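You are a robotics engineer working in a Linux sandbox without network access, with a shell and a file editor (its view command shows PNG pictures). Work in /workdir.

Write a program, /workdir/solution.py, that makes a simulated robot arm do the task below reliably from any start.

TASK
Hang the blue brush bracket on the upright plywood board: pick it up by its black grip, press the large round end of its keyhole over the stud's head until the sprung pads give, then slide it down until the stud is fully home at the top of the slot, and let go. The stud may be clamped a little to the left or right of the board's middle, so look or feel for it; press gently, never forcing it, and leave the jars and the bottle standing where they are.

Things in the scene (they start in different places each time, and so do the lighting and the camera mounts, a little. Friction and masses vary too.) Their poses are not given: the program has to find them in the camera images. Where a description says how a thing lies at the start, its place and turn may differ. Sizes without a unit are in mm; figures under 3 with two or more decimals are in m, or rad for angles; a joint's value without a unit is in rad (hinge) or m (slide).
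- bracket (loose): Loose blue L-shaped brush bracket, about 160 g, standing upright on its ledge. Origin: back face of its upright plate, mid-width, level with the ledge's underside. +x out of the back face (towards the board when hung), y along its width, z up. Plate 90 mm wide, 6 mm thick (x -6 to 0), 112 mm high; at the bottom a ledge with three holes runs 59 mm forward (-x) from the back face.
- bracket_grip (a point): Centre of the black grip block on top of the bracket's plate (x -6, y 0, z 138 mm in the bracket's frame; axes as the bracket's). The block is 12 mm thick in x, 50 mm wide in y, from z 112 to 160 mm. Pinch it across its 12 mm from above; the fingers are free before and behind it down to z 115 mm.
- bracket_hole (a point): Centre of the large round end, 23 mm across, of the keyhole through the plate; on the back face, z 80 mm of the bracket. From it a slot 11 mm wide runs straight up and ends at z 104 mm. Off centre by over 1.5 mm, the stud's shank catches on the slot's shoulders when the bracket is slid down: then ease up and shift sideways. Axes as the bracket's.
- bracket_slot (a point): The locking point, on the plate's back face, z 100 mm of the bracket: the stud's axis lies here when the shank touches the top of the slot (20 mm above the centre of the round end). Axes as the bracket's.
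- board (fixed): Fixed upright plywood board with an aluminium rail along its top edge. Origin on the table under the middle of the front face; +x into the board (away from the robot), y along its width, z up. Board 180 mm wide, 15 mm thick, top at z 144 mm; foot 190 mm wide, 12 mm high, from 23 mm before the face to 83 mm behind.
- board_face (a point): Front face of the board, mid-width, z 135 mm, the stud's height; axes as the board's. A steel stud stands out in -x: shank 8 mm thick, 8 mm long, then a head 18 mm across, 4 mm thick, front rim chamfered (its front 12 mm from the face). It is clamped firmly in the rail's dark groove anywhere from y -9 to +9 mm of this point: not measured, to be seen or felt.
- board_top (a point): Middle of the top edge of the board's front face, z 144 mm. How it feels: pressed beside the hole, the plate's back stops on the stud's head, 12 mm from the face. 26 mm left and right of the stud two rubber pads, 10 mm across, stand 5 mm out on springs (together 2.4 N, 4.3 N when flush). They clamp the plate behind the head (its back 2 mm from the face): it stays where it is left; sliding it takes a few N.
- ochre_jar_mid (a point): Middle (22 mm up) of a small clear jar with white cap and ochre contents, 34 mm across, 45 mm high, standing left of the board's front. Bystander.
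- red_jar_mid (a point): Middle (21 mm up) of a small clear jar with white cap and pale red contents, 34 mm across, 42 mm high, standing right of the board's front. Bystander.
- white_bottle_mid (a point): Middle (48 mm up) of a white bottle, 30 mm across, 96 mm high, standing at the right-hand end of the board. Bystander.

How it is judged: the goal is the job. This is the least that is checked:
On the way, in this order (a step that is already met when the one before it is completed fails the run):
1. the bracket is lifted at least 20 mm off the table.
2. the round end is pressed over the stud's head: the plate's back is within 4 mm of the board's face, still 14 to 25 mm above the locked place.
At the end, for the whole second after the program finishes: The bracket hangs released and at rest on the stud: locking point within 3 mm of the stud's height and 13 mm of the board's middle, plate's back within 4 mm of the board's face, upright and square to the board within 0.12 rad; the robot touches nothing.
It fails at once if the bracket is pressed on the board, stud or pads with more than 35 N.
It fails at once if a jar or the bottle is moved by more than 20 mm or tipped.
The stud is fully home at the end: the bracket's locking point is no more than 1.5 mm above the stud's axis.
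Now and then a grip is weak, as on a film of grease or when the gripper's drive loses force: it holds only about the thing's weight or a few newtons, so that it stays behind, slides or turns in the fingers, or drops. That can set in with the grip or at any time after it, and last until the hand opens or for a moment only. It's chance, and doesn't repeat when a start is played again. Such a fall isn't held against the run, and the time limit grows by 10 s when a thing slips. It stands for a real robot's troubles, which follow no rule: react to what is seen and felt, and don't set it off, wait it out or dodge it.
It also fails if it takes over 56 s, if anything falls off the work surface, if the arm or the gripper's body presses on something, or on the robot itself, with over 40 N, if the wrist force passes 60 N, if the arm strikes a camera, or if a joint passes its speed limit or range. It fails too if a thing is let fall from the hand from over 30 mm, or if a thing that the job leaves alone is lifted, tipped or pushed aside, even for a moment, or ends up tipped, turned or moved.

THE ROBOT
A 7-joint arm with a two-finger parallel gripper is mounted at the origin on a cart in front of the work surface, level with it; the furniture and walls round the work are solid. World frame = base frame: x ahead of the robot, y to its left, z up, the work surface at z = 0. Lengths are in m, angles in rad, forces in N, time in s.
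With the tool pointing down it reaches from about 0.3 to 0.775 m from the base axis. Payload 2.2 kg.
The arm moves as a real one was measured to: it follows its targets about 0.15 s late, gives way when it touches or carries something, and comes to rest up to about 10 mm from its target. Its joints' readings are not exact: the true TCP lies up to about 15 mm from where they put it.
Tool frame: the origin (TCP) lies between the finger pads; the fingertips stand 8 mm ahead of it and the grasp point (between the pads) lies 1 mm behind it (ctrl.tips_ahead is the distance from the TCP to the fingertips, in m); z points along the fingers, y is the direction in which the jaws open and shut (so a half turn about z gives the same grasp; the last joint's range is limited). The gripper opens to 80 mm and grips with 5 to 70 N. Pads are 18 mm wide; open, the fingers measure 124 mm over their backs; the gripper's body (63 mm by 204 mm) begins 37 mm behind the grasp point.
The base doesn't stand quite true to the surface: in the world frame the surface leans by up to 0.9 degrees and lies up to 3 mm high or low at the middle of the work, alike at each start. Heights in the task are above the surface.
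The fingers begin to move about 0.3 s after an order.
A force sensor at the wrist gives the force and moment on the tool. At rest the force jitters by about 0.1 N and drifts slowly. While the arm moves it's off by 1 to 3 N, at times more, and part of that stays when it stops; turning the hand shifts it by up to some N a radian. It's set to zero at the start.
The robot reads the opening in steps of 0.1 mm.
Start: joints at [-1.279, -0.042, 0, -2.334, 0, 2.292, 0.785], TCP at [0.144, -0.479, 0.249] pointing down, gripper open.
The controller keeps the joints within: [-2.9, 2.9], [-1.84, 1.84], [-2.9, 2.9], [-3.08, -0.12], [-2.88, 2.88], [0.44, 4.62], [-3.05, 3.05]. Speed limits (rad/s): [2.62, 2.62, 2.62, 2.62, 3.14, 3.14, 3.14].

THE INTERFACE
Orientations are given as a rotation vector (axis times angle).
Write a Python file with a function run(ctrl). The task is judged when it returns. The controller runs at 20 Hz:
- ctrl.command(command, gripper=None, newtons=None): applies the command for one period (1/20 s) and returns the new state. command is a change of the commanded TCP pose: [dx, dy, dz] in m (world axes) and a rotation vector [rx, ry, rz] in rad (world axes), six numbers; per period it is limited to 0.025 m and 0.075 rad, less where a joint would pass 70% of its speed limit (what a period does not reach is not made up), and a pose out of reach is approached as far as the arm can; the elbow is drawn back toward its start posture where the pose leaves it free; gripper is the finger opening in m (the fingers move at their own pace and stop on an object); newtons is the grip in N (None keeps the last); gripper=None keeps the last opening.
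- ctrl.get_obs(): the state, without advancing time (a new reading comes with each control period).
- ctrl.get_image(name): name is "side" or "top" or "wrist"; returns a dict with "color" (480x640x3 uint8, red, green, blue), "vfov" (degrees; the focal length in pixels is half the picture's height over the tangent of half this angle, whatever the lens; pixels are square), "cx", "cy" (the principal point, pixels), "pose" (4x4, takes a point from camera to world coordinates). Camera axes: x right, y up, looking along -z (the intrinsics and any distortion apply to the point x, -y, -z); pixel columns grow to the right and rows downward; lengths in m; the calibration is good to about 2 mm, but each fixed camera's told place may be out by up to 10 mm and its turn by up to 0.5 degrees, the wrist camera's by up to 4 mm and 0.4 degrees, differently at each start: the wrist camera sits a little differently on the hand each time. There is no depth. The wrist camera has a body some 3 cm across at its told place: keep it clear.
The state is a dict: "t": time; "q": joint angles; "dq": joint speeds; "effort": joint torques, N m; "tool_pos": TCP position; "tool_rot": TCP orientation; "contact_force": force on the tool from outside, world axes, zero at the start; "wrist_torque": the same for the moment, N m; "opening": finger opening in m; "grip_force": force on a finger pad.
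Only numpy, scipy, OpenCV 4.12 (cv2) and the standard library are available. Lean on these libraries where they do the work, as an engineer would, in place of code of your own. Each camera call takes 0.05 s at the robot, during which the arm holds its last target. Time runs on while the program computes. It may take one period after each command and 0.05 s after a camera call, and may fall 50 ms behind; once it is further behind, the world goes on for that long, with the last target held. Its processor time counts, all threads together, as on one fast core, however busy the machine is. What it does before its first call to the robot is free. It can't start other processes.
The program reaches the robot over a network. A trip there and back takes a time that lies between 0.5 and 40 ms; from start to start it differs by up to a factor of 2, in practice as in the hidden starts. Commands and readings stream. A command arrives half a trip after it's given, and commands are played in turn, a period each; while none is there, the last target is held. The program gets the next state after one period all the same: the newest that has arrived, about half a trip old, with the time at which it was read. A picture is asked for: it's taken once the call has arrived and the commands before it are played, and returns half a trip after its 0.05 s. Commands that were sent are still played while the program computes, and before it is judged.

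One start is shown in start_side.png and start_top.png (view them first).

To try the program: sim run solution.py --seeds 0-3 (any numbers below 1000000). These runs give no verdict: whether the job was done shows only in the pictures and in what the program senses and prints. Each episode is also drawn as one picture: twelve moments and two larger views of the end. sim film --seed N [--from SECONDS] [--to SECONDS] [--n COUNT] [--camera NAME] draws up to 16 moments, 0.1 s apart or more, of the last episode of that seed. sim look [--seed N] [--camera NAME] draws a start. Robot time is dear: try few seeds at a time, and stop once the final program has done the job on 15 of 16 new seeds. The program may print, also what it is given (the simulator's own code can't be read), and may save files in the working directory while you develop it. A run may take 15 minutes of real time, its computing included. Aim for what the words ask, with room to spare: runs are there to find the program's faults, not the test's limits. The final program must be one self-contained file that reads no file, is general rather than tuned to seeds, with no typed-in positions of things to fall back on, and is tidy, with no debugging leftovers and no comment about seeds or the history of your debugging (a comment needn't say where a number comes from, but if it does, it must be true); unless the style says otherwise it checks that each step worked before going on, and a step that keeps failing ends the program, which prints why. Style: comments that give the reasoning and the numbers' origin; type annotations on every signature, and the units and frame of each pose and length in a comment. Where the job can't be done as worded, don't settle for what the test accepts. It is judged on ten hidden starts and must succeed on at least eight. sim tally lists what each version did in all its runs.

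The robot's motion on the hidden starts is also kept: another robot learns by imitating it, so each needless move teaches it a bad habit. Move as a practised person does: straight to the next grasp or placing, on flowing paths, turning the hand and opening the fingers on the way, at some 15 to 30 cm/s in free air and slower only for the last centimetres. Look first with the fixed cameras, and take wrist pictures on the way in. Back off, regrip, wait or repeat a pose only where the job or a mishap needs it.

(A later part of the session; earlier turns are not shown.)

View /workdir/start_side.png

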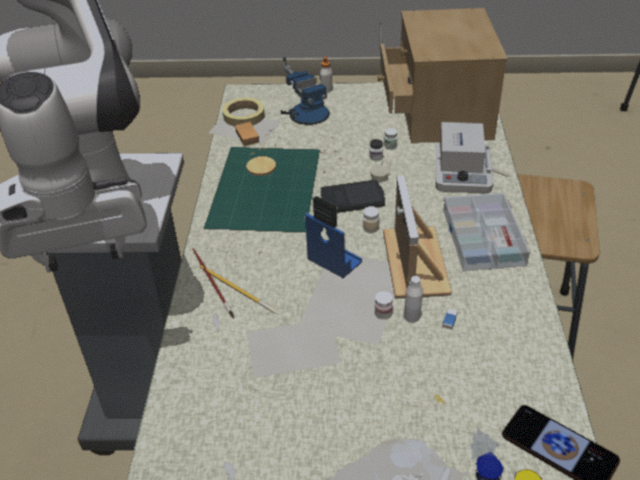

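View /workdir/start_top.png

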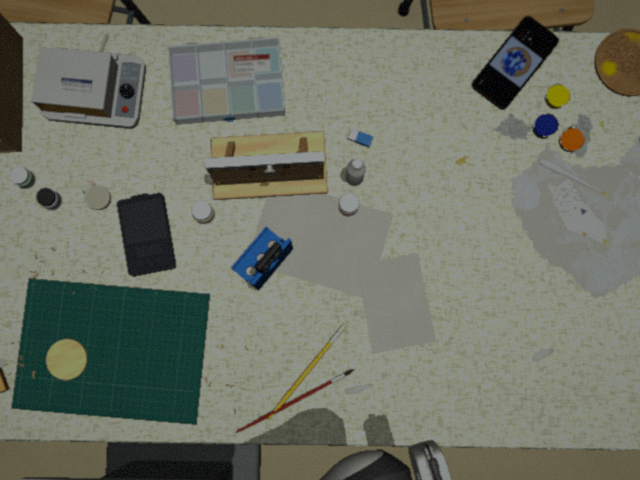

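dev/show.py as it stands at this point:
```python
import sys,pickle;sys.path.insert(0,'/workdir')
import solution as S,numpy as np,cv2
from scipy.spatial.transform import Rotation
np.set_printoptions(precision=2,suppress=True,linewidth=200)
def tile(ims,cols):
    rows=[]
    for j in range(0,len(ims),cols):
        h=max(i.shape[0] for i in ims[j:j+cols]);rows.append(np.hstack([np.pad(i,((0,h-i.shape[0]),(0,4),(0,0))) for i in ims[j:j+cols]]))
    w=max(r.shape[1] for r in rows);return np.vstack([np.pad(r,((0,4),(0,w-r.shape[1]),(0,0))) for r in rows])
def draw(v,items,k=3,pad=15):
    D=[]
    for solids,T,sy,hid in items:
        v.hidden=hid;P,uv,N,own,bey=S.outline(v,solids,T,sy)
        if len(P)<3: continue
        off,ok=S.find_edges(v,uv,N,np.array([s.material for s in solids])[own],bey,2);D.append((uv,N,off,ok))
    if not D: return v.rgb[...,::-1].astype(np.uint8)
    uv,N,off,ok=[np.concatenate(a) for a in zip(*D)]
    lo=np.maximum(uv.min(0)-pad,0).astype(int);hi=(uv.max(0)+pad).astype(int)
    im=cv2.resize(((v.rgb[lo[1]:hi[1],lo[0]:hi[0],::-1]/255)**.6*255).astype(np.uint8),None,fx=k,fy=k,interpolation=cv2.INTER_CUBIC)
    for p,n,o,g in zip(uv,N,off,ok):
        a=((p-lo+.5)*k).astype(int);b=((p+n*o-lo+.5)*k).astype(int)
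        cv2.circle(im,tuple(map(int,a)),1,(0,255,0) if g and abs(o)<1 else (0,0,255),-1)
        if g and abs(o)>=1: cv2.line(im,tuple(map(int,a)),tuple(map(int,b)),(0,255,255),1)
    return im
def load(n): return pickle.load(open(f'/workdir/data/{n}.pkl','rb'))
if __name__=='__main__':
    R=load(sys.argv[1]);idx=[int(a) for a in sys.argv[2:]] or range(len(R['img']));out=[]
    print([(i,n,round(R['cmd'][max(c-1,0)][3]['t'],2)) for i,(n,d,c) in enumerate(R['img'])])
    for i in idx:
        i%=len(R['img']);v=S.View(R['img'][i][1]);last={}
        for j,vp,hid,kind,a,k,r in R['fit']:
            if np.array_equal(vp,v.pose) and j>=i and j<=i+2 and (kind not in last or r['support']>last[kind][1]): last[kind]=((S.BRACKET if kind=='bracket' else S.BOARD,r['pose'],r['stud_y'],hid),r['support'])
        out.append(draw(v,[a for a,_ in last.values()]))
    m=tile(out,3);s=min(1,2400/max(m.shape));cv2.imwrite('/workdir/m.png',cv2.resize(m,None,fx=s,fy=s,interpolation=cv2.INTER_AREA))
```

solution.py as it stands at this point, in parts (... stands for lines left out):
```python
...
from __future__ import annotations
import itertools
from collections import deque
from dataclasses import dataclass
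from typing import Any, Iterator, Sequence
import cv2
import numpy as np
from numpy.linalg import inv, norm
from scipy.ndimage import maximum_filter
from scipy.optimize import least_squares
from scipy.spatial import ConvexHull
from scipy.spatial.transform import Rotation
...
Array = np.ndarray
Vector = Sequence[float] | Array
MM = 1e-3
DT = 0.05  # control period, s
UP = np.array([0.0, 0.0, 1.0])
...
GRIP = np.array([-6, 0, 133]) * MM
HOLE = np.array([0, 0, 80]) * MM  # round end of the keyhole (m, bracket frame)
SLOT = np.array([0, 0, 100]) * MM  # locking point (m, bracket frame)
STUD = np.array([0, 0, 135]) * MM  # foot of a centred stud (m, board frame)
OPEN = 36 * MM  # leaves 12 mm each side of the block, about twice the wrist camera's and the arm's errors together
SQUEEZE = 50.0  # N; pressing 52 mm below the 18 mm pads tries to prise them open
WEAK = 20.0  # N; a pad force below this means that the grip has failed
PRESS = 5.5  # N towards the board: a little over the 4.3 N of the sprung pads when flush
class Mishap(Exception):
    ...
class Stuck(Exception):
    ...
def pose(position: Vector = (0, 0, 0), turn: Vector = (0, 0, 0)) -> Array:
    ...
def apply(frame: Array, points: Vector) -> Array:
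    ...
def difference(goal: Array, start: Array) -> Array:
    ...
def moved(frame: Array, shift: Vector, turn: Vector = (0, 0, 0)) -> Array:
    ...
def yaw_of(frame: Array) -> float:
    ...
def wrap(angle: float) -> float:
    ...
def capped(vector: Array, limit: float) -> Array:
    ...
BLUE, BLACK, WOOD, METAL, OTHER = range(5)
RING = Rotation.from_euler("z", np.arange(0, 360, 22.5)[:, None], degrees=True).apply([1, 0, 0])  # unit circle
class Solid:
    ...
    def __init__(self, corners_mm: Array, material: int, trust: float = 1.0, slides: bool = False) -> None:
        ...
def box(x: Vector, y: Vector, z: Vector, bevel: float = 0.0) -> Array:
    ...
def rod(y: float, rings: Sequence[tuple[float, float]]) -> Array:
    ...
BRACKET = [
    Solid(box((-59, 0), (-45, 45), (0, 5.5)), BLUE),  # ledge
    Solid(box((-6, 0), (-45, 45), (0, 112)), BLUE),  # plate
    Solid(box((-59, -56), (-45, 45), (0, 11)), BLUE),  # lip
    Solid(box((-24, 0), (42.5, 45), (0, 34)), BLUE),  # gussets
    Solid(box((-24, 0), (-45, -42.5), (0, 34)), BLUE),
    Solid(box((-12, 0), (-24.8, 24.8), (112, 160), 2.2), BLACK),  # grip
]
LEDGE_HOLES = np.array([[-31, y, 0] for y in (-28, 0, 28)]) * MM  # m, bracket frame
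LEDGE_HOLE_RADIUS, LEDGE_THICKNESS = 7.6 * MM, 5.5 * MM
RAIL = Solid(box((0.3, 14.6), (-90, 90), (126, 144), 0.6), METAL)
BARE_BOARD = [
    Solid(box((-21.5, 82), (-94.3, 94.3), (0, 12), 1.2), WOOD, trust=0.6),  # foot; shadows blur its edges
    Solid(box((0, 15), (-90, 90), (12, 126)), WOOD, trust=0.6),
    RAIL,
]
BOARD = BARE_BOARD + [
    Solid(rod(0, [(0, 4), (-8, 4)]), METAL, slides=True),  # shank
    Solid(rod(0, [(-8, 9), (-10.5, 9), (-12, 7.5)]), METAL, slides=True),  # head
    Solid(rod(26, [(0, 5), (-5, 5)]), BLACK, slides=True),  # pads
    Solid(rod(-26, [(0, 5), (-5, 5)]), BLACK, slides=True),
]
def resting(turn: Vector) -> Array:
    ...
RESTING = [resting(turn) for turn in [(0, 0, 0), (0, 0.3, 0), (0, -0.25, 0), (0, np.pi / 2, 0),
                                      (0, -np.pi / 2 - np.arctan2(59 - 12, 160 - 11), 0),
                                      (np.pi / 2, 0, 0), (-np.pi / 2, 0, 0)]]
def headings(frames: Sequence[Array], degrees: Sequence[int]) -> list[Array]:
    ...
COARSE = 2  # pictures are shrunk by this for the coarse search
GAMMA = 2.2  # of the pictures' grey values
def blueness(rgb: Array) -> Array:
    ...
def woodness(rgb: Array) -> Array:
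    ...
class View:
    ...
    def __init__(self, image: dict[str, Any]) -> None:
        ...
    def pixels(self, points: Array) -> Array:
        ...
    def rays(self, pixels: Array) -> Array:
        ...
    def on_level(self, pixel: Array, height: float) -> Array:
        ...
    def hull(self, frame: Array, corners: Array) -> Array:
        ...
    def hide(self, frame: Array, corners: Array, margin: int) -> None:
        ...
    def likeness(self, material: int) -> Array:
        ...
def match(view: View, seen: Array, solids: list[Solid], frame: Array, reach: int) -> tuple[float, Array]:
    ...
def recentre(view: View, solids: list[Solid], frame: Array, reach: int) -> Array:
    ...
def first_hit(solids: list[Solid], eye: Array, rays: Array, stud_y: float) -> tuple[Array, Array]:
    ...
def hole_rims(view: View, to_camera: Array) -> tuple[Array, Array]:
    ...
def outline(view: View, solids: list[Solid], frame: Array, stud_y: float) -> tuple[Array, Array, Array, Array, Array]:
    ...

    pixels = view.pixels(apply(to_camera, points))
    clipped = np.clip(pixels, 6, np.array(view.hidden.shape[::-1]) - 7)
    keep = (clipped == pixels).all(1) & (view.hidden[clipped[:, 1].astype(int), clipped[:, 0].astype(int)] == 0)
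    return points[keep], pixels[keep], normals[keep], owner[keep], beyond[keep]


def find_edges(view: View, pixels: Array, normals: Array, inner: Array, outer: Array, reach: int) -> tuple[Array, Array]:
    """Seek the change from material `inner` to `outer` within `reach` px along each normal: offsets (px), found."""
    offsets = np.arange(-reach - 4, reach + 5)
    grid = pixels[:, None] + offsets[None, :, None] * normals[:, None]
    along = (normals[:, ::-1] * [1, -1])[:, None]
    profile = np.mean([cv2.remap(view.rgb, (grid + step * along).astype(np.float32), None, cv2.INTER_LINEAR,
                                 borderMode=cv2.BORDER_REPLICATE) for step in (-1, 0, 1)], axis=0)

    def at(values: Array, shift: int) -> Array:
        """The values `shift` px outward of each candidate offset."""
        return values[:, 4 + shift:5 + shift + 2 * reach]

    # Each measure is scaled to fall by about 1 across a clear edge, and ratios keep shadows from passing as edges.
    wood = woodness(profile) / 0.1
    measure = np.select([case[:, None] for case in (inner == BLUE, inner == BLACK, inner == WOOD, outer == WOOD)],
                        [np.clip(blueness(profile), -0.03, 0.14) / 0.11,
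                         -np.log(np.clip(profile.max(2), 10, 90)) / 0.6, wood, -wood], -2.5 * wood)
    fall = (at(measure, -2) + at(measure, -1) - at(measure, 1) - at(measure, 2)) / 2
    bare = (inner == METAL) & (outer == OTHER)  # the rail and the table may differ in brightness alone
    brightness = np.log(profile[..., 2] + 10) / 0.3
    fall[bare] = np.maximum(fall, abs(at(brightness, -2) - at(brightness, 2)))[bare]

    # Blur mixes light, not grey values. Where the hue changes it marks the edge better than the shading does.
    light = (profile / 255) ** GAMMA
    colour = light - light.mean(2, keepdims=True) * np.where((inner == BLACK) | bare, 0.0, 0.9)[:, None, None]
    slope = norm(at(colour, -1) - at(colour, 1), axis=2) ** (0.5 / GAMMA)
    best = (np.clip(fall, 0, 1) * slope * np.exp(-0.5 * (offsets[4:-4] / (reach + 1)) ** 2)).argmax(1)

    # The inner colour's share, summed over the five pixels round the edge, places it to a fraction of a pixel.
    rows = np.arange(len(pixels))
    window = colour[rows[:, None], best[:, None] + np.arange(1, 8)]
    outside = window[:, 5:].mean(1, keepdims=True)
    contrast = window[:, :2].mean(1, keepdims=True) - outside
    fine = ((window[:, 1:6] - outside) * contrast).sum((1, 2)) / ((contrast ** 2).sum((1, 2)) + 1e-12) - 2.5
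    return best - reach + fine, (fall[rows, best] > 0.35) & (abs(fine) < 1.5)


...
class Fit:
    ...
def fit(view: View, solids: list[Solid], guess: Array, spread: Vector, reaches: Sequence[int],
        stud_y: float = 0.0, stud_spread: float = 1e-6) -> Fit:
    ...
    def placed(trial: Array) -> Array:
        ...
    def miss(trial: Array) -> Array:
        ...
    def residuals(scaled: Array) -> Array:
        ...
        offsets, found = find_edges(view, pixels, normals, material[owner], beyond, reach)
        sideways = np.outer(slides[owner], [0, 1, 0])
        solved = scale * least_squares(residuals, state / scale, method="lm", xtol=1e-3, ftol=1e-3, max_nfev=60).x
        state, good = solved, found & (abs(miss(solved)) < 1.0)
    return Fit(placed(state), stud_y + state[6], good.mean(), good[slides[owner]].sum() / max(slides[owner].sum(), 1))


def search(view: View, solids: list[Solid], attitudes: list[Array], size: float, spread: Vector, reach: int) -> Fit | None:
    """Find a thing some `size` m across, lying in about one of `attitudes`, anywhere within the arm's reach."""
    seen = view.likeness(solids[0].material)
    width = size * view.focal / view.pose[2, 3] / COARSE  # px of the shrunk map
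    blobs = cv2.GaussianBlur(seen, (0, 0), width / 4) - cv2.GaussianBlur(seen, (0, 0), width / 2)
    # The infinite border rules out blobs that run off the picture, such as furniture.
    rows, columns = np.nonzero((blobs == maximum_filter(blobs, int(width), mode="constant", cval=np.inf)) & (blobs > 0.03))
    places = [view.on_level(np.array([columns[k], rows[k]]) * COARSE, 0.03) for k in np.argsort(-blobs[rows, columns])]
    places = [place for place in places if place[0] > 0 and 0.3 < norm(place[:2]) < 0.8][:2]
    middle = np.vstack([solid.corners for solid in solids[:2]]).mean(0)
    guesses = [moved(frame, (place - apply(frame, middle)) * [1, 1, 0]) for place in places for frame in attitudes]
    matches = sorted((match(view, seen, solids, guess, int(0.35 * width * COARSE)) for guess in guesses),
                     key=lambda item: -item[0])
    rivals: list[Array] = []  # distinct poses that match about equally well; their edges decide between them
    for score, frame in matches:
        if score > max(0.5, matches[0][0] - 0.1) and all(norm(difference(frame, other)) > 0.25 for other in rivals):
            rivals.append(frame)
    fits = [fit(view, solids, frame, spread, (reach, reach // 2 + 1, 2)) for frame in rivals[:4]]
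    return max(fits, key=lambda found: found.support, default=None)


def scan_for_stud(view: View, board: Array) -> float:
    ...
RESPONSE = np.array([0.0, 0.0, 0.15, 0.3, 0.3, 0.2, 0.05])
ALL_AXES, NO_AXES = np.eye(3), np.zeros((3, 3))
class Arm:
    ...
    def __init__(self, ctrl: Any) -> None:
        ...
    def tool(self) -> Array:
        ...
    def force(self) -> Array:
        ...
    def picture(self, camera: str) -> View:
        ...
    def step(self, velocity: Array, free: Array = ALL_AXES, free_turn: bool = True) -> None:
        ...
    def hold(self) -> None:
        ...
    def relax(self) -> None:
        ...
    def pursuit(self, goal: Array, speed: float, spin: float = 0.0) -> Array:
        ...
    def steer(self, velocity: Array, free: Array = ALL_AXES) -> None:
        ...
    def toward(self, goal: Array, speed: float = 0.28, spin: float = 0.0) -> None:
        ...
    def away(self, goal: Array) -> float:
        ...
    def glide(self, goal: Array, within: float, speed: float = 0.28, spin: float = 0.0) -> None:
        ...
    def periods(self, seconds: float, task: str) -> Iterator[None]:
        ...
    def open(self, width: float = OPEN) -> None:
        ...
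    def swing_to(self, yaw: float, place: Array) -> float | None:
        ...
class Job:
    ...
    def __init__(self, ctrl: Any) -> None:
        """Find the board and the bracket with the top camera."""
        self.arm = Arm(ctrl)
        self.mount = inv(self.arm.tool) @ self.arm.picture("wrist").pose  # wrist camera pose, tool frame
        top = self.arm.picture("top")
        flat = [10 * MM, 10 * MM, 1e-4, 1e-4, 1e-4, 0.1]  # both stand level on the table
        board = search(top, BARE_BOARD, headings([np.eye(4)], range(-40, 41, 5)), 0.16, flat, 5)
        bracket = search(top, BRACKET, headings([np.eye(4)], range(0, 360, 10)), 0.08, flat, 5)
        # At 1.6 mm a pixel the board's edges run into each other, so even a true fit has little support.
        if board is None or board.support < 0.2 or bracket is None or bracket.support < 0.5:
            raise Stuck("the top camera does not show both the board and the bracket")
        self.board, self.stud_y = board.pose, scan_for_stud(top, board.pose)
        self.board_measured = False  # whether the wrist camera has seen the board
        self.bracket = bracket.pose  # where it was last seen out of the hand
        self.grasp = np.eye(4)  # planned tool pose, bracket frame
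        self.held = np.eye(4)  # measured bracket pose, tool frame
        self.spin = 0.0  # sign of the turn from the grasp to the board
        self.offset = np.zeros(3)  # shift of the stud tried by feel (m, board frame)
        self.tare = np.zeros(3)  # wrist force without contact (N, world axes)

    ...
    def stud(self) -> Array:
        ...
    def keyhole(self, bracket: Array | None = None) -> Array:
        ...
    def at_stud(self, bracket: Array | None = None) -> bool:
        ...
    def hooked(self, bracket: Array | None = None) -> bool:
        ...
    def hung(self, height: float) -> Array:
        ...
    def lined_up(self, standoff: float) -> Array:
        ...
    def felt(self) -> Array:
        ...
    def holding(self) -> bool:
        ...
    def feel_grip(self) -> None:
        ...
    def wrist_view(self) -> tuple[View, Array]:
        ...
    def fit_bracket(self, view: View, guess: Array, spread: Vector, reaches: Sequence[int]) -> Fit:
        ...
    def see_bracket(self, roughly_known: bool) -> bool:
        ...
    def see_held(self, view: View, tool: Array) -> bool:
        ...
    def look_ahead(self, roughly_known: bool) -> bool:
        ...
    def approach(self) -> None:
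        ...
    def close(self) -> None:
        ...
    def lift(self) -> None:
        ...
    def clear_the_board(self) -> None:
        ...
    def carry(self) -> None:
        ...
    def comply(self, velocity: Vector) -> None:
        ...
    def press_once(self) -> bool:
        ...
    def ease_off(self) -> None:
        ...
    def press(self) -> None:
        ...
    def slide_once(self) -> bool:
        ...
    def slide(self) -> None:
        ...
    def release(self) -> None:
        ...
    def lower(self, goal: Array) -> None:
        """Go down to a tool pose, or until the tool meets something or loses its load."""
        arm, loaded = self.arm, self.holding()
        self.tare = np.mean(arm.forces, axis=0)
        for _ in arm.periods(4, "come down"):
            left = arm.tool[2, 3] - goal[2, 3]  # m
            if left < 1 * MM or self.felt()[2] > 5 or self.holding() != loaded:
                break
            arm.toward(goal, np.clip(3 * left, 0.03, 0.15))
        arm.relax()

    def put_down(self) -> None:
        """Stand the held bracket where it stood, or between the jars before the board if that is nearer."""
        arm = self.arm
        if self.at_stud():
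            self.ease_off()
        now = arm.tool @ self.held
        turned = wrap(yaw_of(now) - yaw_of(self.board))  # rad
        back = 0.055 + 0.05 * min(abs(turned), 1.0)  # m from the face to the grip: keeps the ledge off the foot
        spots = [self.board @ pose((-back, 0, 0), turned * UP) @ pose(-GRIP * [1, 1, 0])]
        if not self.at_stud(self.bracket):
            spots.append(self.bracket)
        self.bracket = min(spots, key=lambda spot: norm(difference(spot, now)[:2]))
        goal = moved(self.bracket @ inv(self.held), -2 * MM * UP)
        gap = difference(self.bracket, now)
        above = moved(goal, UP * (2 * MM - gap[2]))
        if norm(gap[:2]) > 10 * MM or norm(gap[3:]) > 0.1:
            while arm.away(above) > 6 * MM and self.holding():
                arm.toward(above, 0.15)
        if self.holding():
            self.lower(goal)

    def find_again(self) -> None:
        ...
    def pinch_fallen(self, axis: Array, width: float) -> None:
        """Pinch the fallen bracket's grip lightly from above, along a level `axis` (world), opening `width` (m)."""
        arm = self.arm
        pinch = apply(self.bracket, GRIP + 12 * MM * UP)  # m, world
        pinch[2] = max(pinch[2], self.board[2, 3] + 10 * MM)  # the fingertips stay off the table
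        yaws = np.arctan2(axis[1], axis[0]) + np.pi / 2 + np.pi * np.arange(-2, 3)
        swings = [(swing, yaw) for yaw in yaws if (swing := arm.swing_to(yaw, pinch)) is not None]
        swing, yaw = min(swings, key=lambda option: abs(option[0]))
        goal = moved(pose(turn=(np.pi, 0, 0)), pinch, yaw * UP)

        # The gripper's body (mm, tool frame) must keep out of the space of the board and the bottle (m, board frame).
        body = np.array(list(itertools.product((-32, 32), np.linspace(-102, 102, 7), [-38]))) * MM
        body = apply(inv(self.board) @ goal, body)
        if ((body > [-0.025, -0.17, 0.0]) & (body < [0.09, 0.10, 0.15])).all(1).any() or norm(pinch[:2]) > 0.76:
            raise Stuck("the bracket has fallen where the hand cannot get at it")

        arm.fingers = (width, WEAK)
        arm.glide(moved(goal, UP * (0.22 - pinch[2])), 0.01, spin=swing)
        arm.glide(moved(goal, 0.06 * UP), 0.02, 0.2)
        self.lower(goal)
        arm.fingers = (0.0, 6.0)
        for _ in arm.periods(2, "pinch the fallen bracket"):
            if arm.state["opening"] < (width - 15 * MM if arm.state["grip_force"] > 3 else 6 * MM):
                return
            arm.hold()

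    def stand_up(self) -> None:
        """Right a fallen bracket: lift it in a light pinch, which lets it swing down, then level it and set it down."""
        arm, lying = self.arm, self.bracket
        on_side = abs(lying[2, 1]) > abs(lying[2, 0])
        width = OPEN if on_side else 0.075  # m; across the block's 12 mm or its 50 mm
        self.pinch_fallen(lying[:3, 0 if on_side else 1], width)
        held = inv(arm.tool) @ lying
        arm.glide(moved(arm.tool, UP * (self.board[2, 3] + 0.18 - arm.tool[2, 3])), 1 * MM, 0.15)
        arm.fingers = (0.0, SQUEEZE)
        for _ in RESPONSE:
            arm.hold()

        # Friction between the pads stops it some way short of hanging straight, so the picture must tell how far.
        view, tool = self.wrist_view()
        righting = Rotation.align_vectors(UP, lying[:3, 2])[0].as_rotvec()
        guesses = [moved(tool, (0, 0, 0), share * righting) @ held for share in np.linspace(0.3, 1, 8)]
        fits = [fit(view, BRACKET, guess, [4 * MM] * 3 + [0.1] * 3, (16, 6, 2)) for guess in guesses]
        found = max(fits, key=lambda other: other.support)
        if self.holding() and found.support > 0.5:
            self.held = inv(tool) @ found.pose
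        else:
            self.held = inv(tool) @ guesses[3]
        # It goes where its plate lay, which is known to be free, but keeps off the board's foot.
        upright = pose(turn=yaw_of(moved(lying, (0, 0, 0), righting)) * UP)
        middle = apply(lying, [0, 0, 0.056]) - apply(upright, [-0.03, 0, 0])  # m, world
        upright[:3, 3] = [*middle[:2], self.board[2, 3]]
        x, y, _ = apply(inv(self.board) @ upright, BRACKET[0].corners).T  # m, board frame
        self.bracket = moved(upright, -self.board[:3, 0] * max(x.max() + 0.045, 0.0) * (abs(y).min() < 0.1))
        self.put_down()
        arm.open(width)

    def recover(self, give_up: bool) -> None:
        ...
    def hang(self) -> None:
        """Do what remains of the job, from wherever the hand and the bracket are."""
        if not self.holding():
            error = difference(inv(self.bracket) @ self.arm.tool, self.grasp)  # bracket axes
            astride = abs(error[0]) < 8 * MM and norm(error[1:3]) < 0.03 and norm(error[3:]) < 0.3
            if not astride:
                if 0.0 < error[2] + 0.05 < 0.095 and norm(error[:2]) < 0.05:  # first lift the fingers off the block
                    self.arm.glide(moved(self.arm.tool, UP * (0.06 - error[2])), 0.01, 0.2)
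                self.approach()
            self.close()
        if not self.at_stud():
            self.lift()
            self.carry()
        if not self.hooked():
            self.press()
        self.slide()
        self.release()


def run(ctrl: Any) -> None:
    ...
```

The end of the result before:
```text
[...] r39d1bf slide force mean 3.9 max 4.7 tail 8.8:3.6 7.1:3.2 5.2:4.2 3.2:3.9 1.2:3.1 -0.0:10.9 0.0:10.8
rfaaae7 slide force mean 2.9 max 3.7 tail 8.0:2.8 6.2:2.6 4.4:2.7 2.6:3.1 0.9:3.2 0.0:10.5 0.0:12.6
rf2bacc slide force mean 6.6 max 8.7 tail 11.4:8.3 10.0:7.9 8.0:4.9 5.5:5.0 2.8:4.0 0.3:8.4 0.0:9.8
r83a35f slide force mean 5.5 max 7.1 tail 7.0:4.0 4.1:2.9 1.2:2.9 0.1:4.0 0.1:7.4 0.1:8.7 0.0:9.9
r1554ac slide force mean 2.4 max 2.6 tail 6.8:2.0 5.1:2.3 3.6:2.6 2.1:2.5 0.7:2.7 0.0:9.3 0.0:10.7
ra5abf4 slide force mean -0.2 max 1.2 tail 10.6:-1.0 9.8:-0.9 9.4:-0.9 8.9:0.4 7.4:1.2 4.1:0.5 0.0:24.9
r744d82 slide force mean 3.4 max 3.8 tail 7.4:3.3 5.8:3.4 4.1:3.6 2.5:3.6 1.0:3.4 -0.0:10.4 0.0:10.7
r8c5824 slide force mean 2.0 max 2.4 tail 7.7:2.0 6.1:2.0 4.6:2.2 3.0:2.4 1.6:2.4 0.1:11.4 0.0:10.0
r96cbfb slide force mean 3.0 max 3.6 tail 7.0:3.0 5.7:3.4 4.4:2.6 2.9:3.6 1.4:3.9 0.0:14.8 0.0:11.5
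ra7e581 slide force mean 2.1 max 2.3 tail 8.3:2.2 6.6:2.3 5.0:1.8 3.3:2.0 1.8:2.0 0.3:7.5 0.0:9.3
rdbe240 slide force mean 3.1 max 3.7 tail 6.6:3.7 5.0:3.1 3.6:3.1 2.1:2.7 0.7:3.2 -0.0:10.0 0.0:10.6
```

```bash
cd /workdir && python3 - <<'EOF'
s=open('solution.py').read()
def rep(a,b):
    global s
    assert s.count(a)==1,(s.count(a),a)
    s=s.replace(a,b)
rep('''            left = arm.tool[2, 3] - goal[2, 3]  # m
            if left < 1 * MM or self.felt()[2] > 5 or self.holding() != loaded:
                break
            arm.toward(goal, np.clip(3 * left, 0.03, 0.15))
''','''            if arm.tool[2, 3] - goal[2, 3] < 3 * MM or self.felt()[2] > 5 or self.holding() != loaded:
                break
            # The last 12 mm are taken at 3 cm/s: meeting the table at 9 cm/s was felt as a knock of 30 N.
            arm.toward(goal, np.clip(5 * (arm.aim[2, 3] - goal[2, 3] - 6 * MM), 0.03, 0.15))
'''.replace(": meeting the table at 9 cm/s was felt as a knock of 30 N.",", so that the table is met softly even if it comes early."))
rep("self.board[2, 3] + 10 * MM)  # the fingertips stay off the table","self.board[2, 3] + 8 * MM)  # the fingertips stay off the table")
rep('''        goal = moved(self.bracket @ inv(self.held), -2 * MM * UP)
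''','''        goal = moved(self.bracket @ inv(self.held), -3 * MM * UP)
''')
rep("above = moved(goal, UP * (2 * MM - gap[2]))","above = moved(goal, UP * (3 * MM - gap[2]))")
rep('''        """Go down to a tool pose, or until''','''        """Go down to within 3 mm of a tool pose, or until''')
rep('''                if 0.0 < error[2] + 0.05 < 0.095 and norm(error[:2]) < 0.05:  # first lift the fingers off the block''','''                if error[2] < 0.045 and norm(error[:2]) < 0.05:  # first lift the fingers clear of the block''')
rep('''            error = difference(inv(self.bracket) @ self.arm.tool, self.grasp)  # bracket axes''','''            error = difference(inv(self.bracket) @ self.arm.tool, self.grasp)  # m and rad, bracket axes''')
rep('''        self.grasp = np.eye(4)  # planned''','''        self.grasp = pose(GRIP)  # planned''')
rep('''        if self.holding() and found.support > 0.5:
            self.held = inv(tool) @ found.pose
        else:
            self.held = inv(tool) @ guesses[3]
''','''        self.held = inv(tool) @ (found.pose if found.support > 0.5 else guesses[3])  # failing that, a typical swing
''')
rep('''def find_edges(view: View, pixels: Array, normals: Array, inner: Array, outer: Array, reach: int) -> tuple[Array, Array]:''','''def find_edges(view: View, pixels: Array, normals: Array, inner: Array, outer: Array,
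               reach: int) -> tuple[Array, Array]:''')
rep('''def search(view: View, solids: list[Solid], attitudes: list[Array], size: float, spread: Vector, reach: int) -> Fit | None:''','''def search(view: View, solids: list[Solid], attitudes: list[Array], size: float, spread: Vector,
           reach: int) -> Fit | None:''')
rep('''    rows, columns = np.nonzero((blobs == maximum_filter(blobs, int(width), mode="constant", cval=np.inf)) & (blobs > 0.03))
''','''    peaks = blobs == maximum_filter(blobs, int(width), mode="constant", cval=np.inf)
    rows, columns = np.nonzero(peaks & (blobs > 0.03))
''')
open('solution.py','w').write(s)
EOF
awk 'length>120{print FILENAME": "FNR": "length}' solution.py; python3 -m pyflakes solution.py 2>&1 | head
cat > dev/prof.py <<'EOF'
import sys;sys.path.insert(0,'/workdir/dev')
from show import *
im=np.full((200*len(sys.argv[1:]),1300,3),255,np.uint8)
for k,r in enumerate(sys.argv[1:]):
    C=load(r)['cmd'];t=np.array([c[3]['t'] for c in C]);p=np.array([c[3]['tool_pos'] for c in C]);Q=Rotation.from_rotvec([c[3]['tool_rot'] for c in C])
    v=np.linalg.norm(np.diff(p,axis=0),axis=1)/np.diff(t);w=(Q[1:]*Q[:-1].inv()).magnitude()/np.diff(t)
    for y,col in ((v*500,(0,0,200)),(w*100,(200,0,0)),(p[1:,2]*500,(0,150,0)),(np.array([c[3]['opening'] for c in C[1:]])*1000,(0,0,0))):
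        cv2.polylines(im,[np.c_[t[1:]*100,200*k+195-y].astype(np.int32)],False,col)
    for s in range(13): cv2.line(im,(s*100,200*k+190),(s*100,200*k+199),(0,0,0))
    for y in (0,50,100,150): cv2.line(im,(0,200*k+195-y),(1300,200*k+195-y),(220,220,220))
cv2.imwrite('/workdir/m.png',im)
EOF
python3 dev/prof.py rfaaae7 r39d1bf r83b9c7 r7a7f9e r355348
```

View /workdir/m.png

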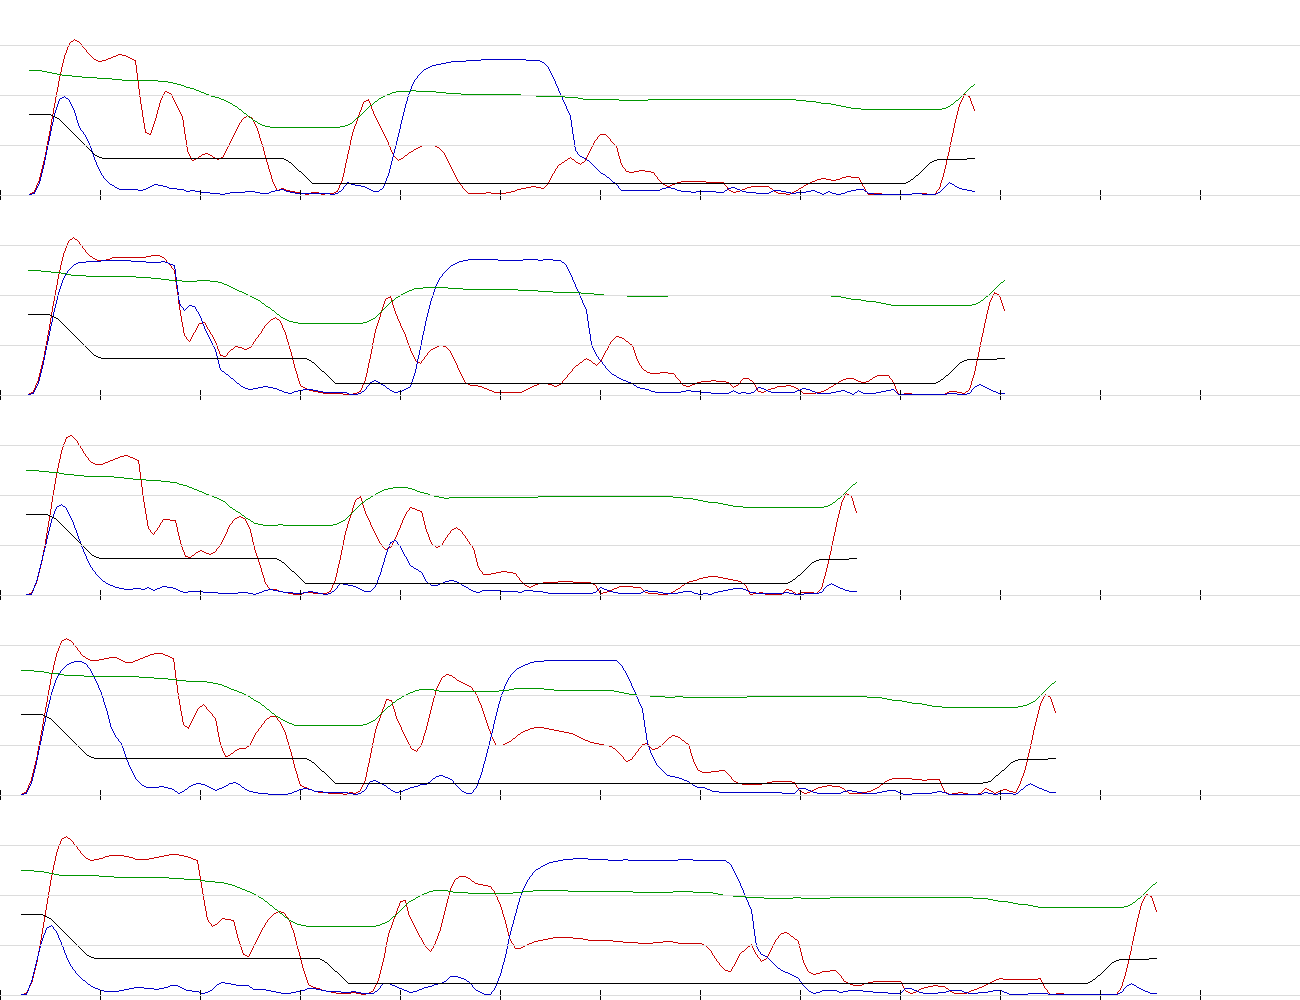

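```bash
cd /workdir && sim run solution.py --seeds 300-307 | tee dev/final1.log
```

```text
seed 300: ran (10.99 s, 0.05 s of it while the program computed)
  peaks (forces smoothed over 0.04 s; joint_speed as a share of its limit): {'wrist_N': 13.5, 'joint_speed': 0.41}
  printed:
    Hung after 9.6 s; the locking point is seen -1.0 mm above the stud.
seed 301: ran (11.58 s, 0.05 s of it while the program computed)
  peaks (forces smoothed over 0.04 s; joint_speed as a share of its limit): {'wrist_N': 12.76, 'joint_speed': 0.5}
  printed:
    Hung after 10.2 s; the locking point is seen +0.4 mm above the stud.
seed 302: ran (10.8 s, 0.05 s of it while the program computed)
  peaks (forces smoothed over 0.04 s; joint_speed as a share of its limit): {'wrist_N': 12.69, 'joint_speed': 0.41}
  printed:
    Hung after 9.4 s; the locking point is seen -0.2 mm above the stud.
seed 303: ran (9.92 s)
  peaks (forces smoothed over 0.04 s; joint_speed as a share of its limit): {'wrist_N': 13.07, 'joint_speed': 0.37}
  printed:
    Hung after 8.6 s; the locking point is seen -0.9 mm above the stud.
seed 304: ran (11.09 s, 0.05 s of it while the program computed)
  peaks (forces smoothed over 0.04 s; joint_speed as a share of its limit): {'wrist_N': 14.52, 'joint_speed': 0.43}
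  printed:
    Hung after 9.7 s; the locking point is seen +0.2 mm above the stud.
seed 305: ran (10.57 s, 0.05 s of it while the program computed)
  peaks (forces smoothed over 0.04 s; joint_speed as a share of its limit): {'wrist_N': 13.18, 'joint_speed': 0.44}
  printed:
    Hung after 9.2 s; the locking point is seen +0.0 mm above the stud.
seed 306: ran (10.43 s)
  peaks (forces smoothed over 0.04 s; joint_speed as a share of its limit): {'wrist_N': 13.74, 'joint_speed': 0.39}
  printed:
    Hung after 9.1 s; the locking point is seen -0.1 mm above the stud.
seed 307: ran (14.05 s, 0.05 s of it while the program computed)
  peaks (forces smoothed over 0.04 s; joint_speed as a share of its limit): {'wrist_N': 14.86, 'joint_speed': 0.37}
  printed:
    Mishap at 5.1 s: the grip has gone weak.
    Hung after 12.7 s; the locking point is seen -0.9 mm above the stud.
seed 300 drawn, picture: /workdir/pics/film_82_300.png
seed 301 drawn, picture: /workdir/pics/film_82_301.png
seed 302 drawn, picture: /workdir/pics/film_82_302.png
seed 303 drawn, picture: /workdir/pics/film_82_303.png
seed 304 drawn, picture: /workdir/pics/film_82_304.png
seed 305 drawn, picture: /workdir/pics/film_82_305.png
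seed 306 drawn, picture: /workdir/pics/film_82_306.png
seed 307 drawn, picture: /workdir/pics/film_82_307.png
8 run
```

View /workdir/pics/film_82_307.png

View /workdir/pics/film_82_301.png

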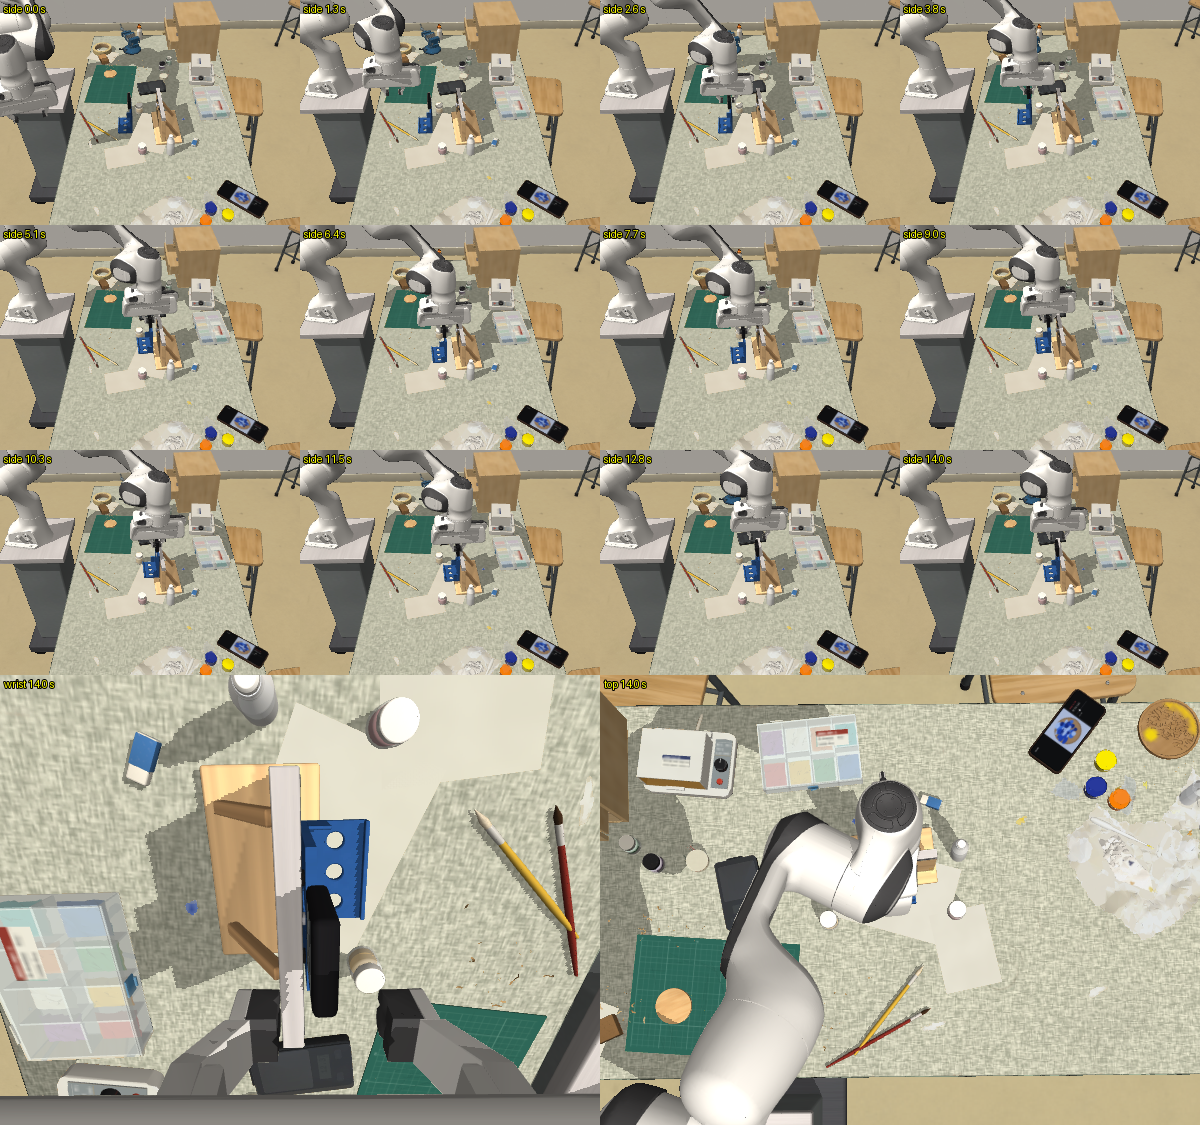

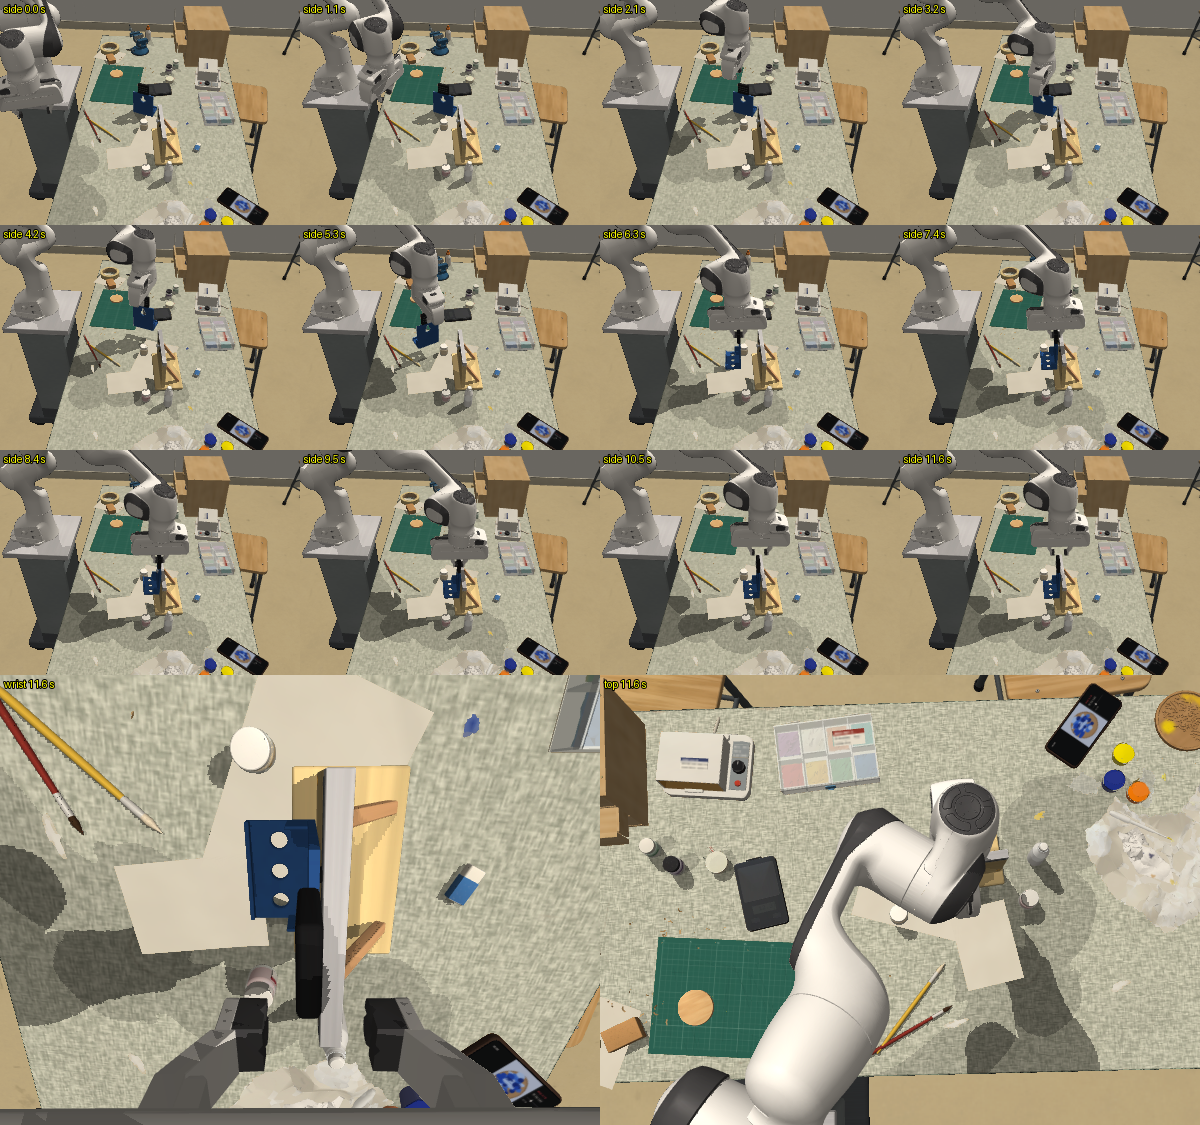

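```bash
cd /workdir && sim run solution.py --seeds 308-315 | tee dev/final2.log | sed 's/peaks (.*limit)//' | grep -v printed; sim tally | tail -16; python3 - <<'EOF'
import cv2,glob,numpy as np
ims=[]
for s in range(300,316):
    f=sorted(glob.glob(f'/workdir/pics/film_*_{s}.png'))[-1];im=cv2.imread(f)[675:,:600];ims.append(cv2.resize(im,(400,300),interpolation=cv2.INTER_AREA))
cv2.imwrite('/workdir/m.png',np.vstack([np.hstack(ims[i:i+4]) for i in range(0,16,4)]))
EOF
```

View /workdir/m.png

```text
seed 308: ran (9.99 s, 0.06 s of it while the program computed)
  : {'wrist_N': 14.35, 'joint_speed': 0.34}
    Hung after 8.6 s; the locking point is seen +0.2 mm above the stud.
seed 309: ran (11.45 s, 0.06 s of it while the program computed)
  : {'wrist_N': 13.14, 'joint_speed': 0.44}
    Hung after 10.1 s; the locking point is seen +0.4 mm above the stud.
seed 310: ran (10.54 s, 0.06 s of it while the program computed)
  : {'wrist_N': 14.29, 'joint_speed': 0.39}
    Hung after 9.2 s; the locking point is seen +0.2 mm above the stud.
seed 311: ran (12.49 s)
  : {'wrist_N': 14.72, 'joint_speed': 0.45}
    Mishap at 3.2 s: the grip has gone weak.
    Hung after 11.1 s; the locking point is seen -1.2 mm above the stud.
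seed 312: ran (11.27 s, 0.07 s of it while the program computed)
  : {'wrist_N': 15.0, 'joint_speed': 0.43}
    Hung after 9.9 s; the locking point is seen +0.1 mm above the stud.
seed 313: ran (12.86 s)
  : {'wrist_N': 14.08, 'joint_speed': 0.6}
    Hung after 11.5 s; the locking point is seen +0.0 mm above the stud.
seed 314: ran (10.3 s, 0.06 s of it while the program computed)
  : {'wrist_N': 13.97, 'joint_speed': 0.19}
    Hung after 8.9 s; the locking point is seen -0.5 mm above the stud.
seed 315: ran (10.37 s, 0.05 s of it while the program computed)
  : {'wrist_N': 14.37, 'joint_speed': 0.39}
    Hung after 9.0 s; the locking point is seen +1.0 mm above the stud.
seed 308 drawn, picture: /workdir/pics/film_90_308.png
seed 309 drawn, picture: /workdir/pics/film_90_309.png
seed 310 drawn, picture: /workdir/pics/film_90_310.png
seed 311 drawn, picture: /workdir/pics/film_90_311.png
seed 312 drawn, picture: /workdir/pics/film_90_312.png
seed 313 drawn, picture: /workdir/pics/film_90_313.png
seed 314 drawn, picture: /workdir/pics/film_90_314.png
seed 315 drawn, picture: /workdir/pics/film_90_315.png
8 run
versions 1-10: 51 runs
version 11, dev/dev_run.py: 4 runs, on seeds 34-37; peak wrist force 16 N, highest fall 0 mm, largest shift of a thing to be left alone 0 mm
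version 12, dev/dev_run.py: 4 runs, on seeds 20-21,23-24; peak wrist force 20 N, highest fall 52 mm, largest shift of a thing to be left alone 141 mm
version 13, dev/dev_run.py: 2 runs, on seeds 40-41; peak wrist force 15 N, highest fall 0 mm, largest shift of a thing to be left alone 1 mm
version 14, dev/dev_run.py: 1 runs, on seeds 42; peak wrist force 12 N, highest fall 0 mm, largest shift of a thing to be left alone 1 mm
version 15, dev/dev_run.py: 1 runs, on seeds 43; peak wrist force 11 N, highest fall 0 mm, largest shift of a thing to be left alone 0 mm
version 16, dev/dev_run.py: 1 runs, on seeds 45; peak wrist force 14 N, highest fall 0 mm, largest shift of a thing to be left alone 1 mm
version 17, dev/dev_run.py: 3 runs, on seeds 25-27; peak wrist force 28 N, highest fall 51 mm, largest shift of a thing to be left alone 1 mm
version 18, dev/dev_run.py: 1 runs, on seeds 27; peak wrist force 14 N, highest fall 51 mm, largest shift of a thing to be left alone 1 mm
version 19, dev/dev_run.py: 1 runs, on seeds 26; peak wrist force 15 N, highest fall 22 mm, largest shift of a thing to be left alone 0 mm
version 20, dev/dev_run.py: 1 runs, on seeds 26; peak wrist force 16 N, highest fall 10 mm, largest shift of a thing to be left alone 0 mm
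version 21, dev/dev_run.py: 4 runs, on seeds 46-49; peak wrist force 21 N, highest fall 37 mm, largest shift of a thing to be left alone 1 mm
version 22, solution.py as it stands: 16 runs, on seeds 300-315; peak wrist force 15 N, highest fall 0 mm, largest shift of a thing to be left alone 1 mm
```

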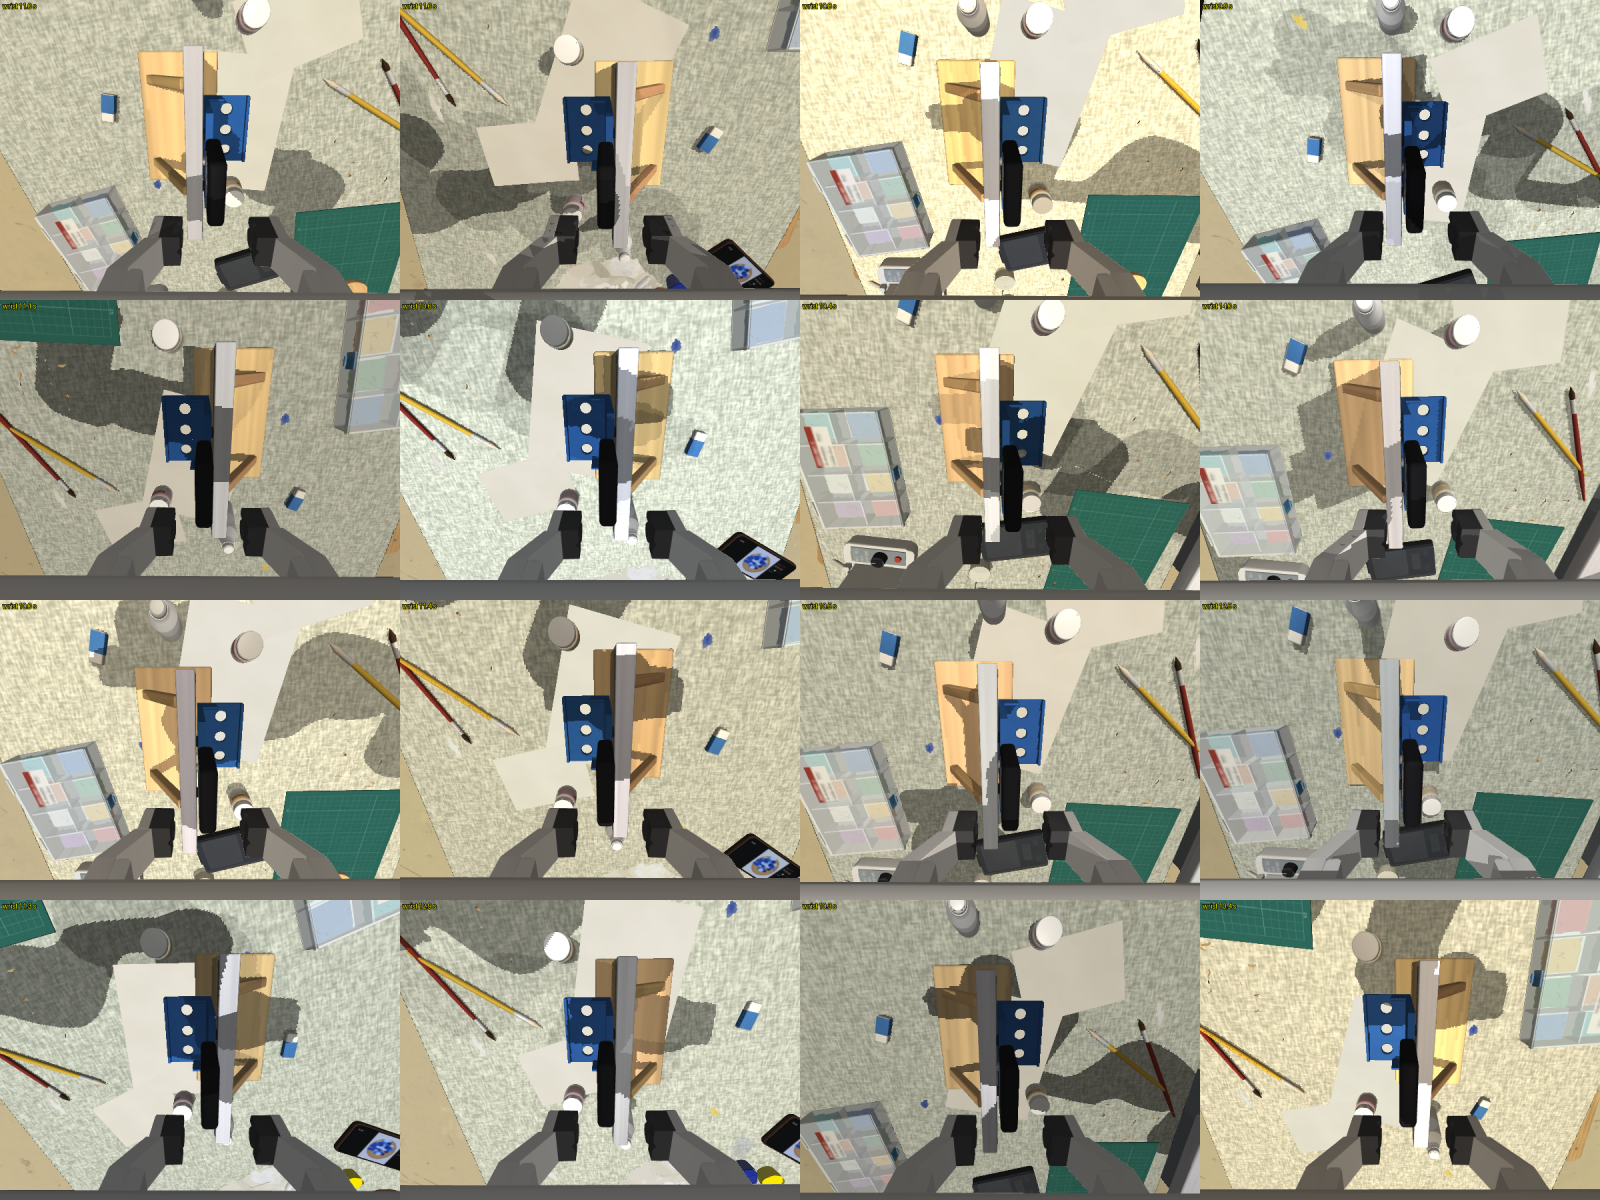

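```bash
cd /workdir && sim film --seed 20 --from 3.9 --to 6.4 --n 8 --camera side; ls pics | grep part_ | tail -2; cp $(ls -t pics/part_*_20.png | head -1) m.png; grep -n -i -E "seed|debug|todo|open\(.*['\"]" solution.py; wc -l solution.py
```

View /workdir/m.png

```text
picture: /workdir/pics/part_5_20.png
part_4_27.png
part_5_20.png
1089 solution.py
```

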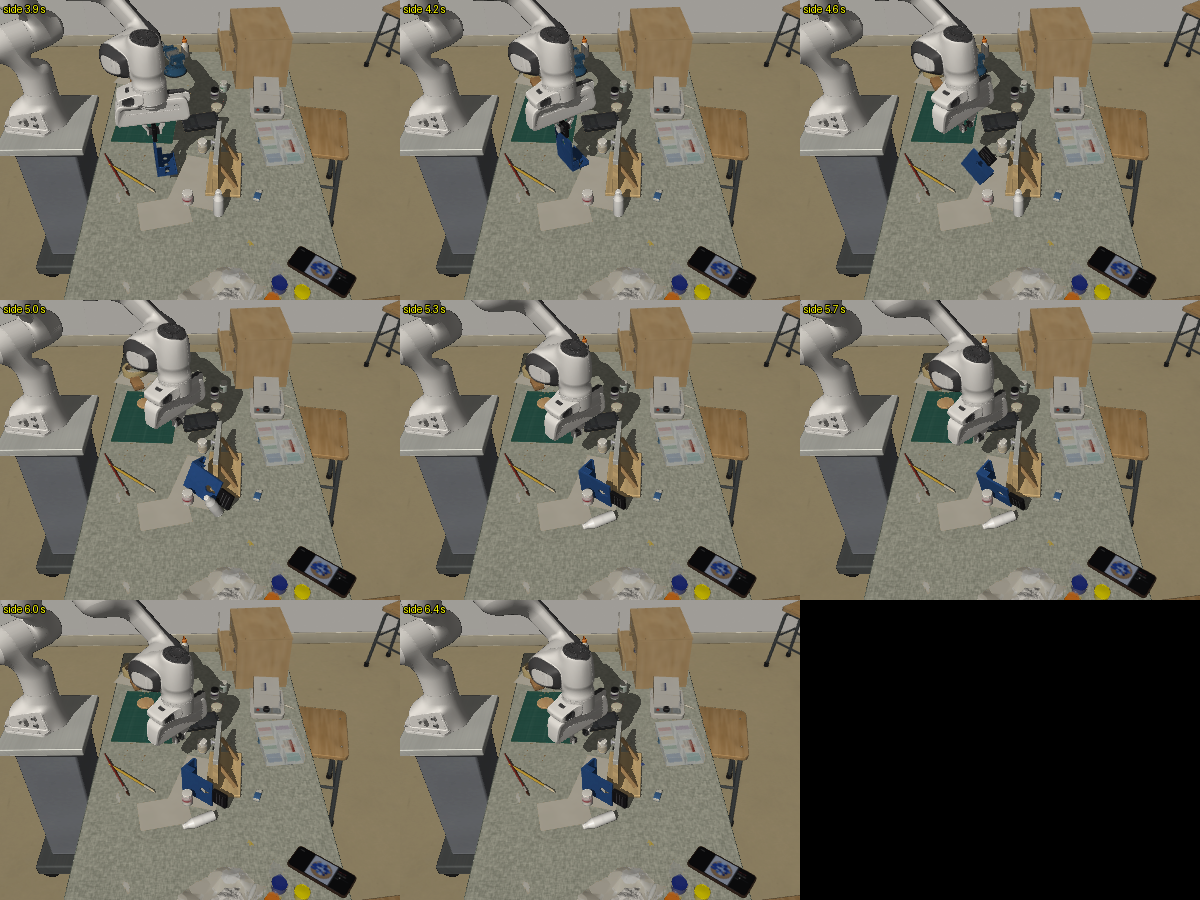

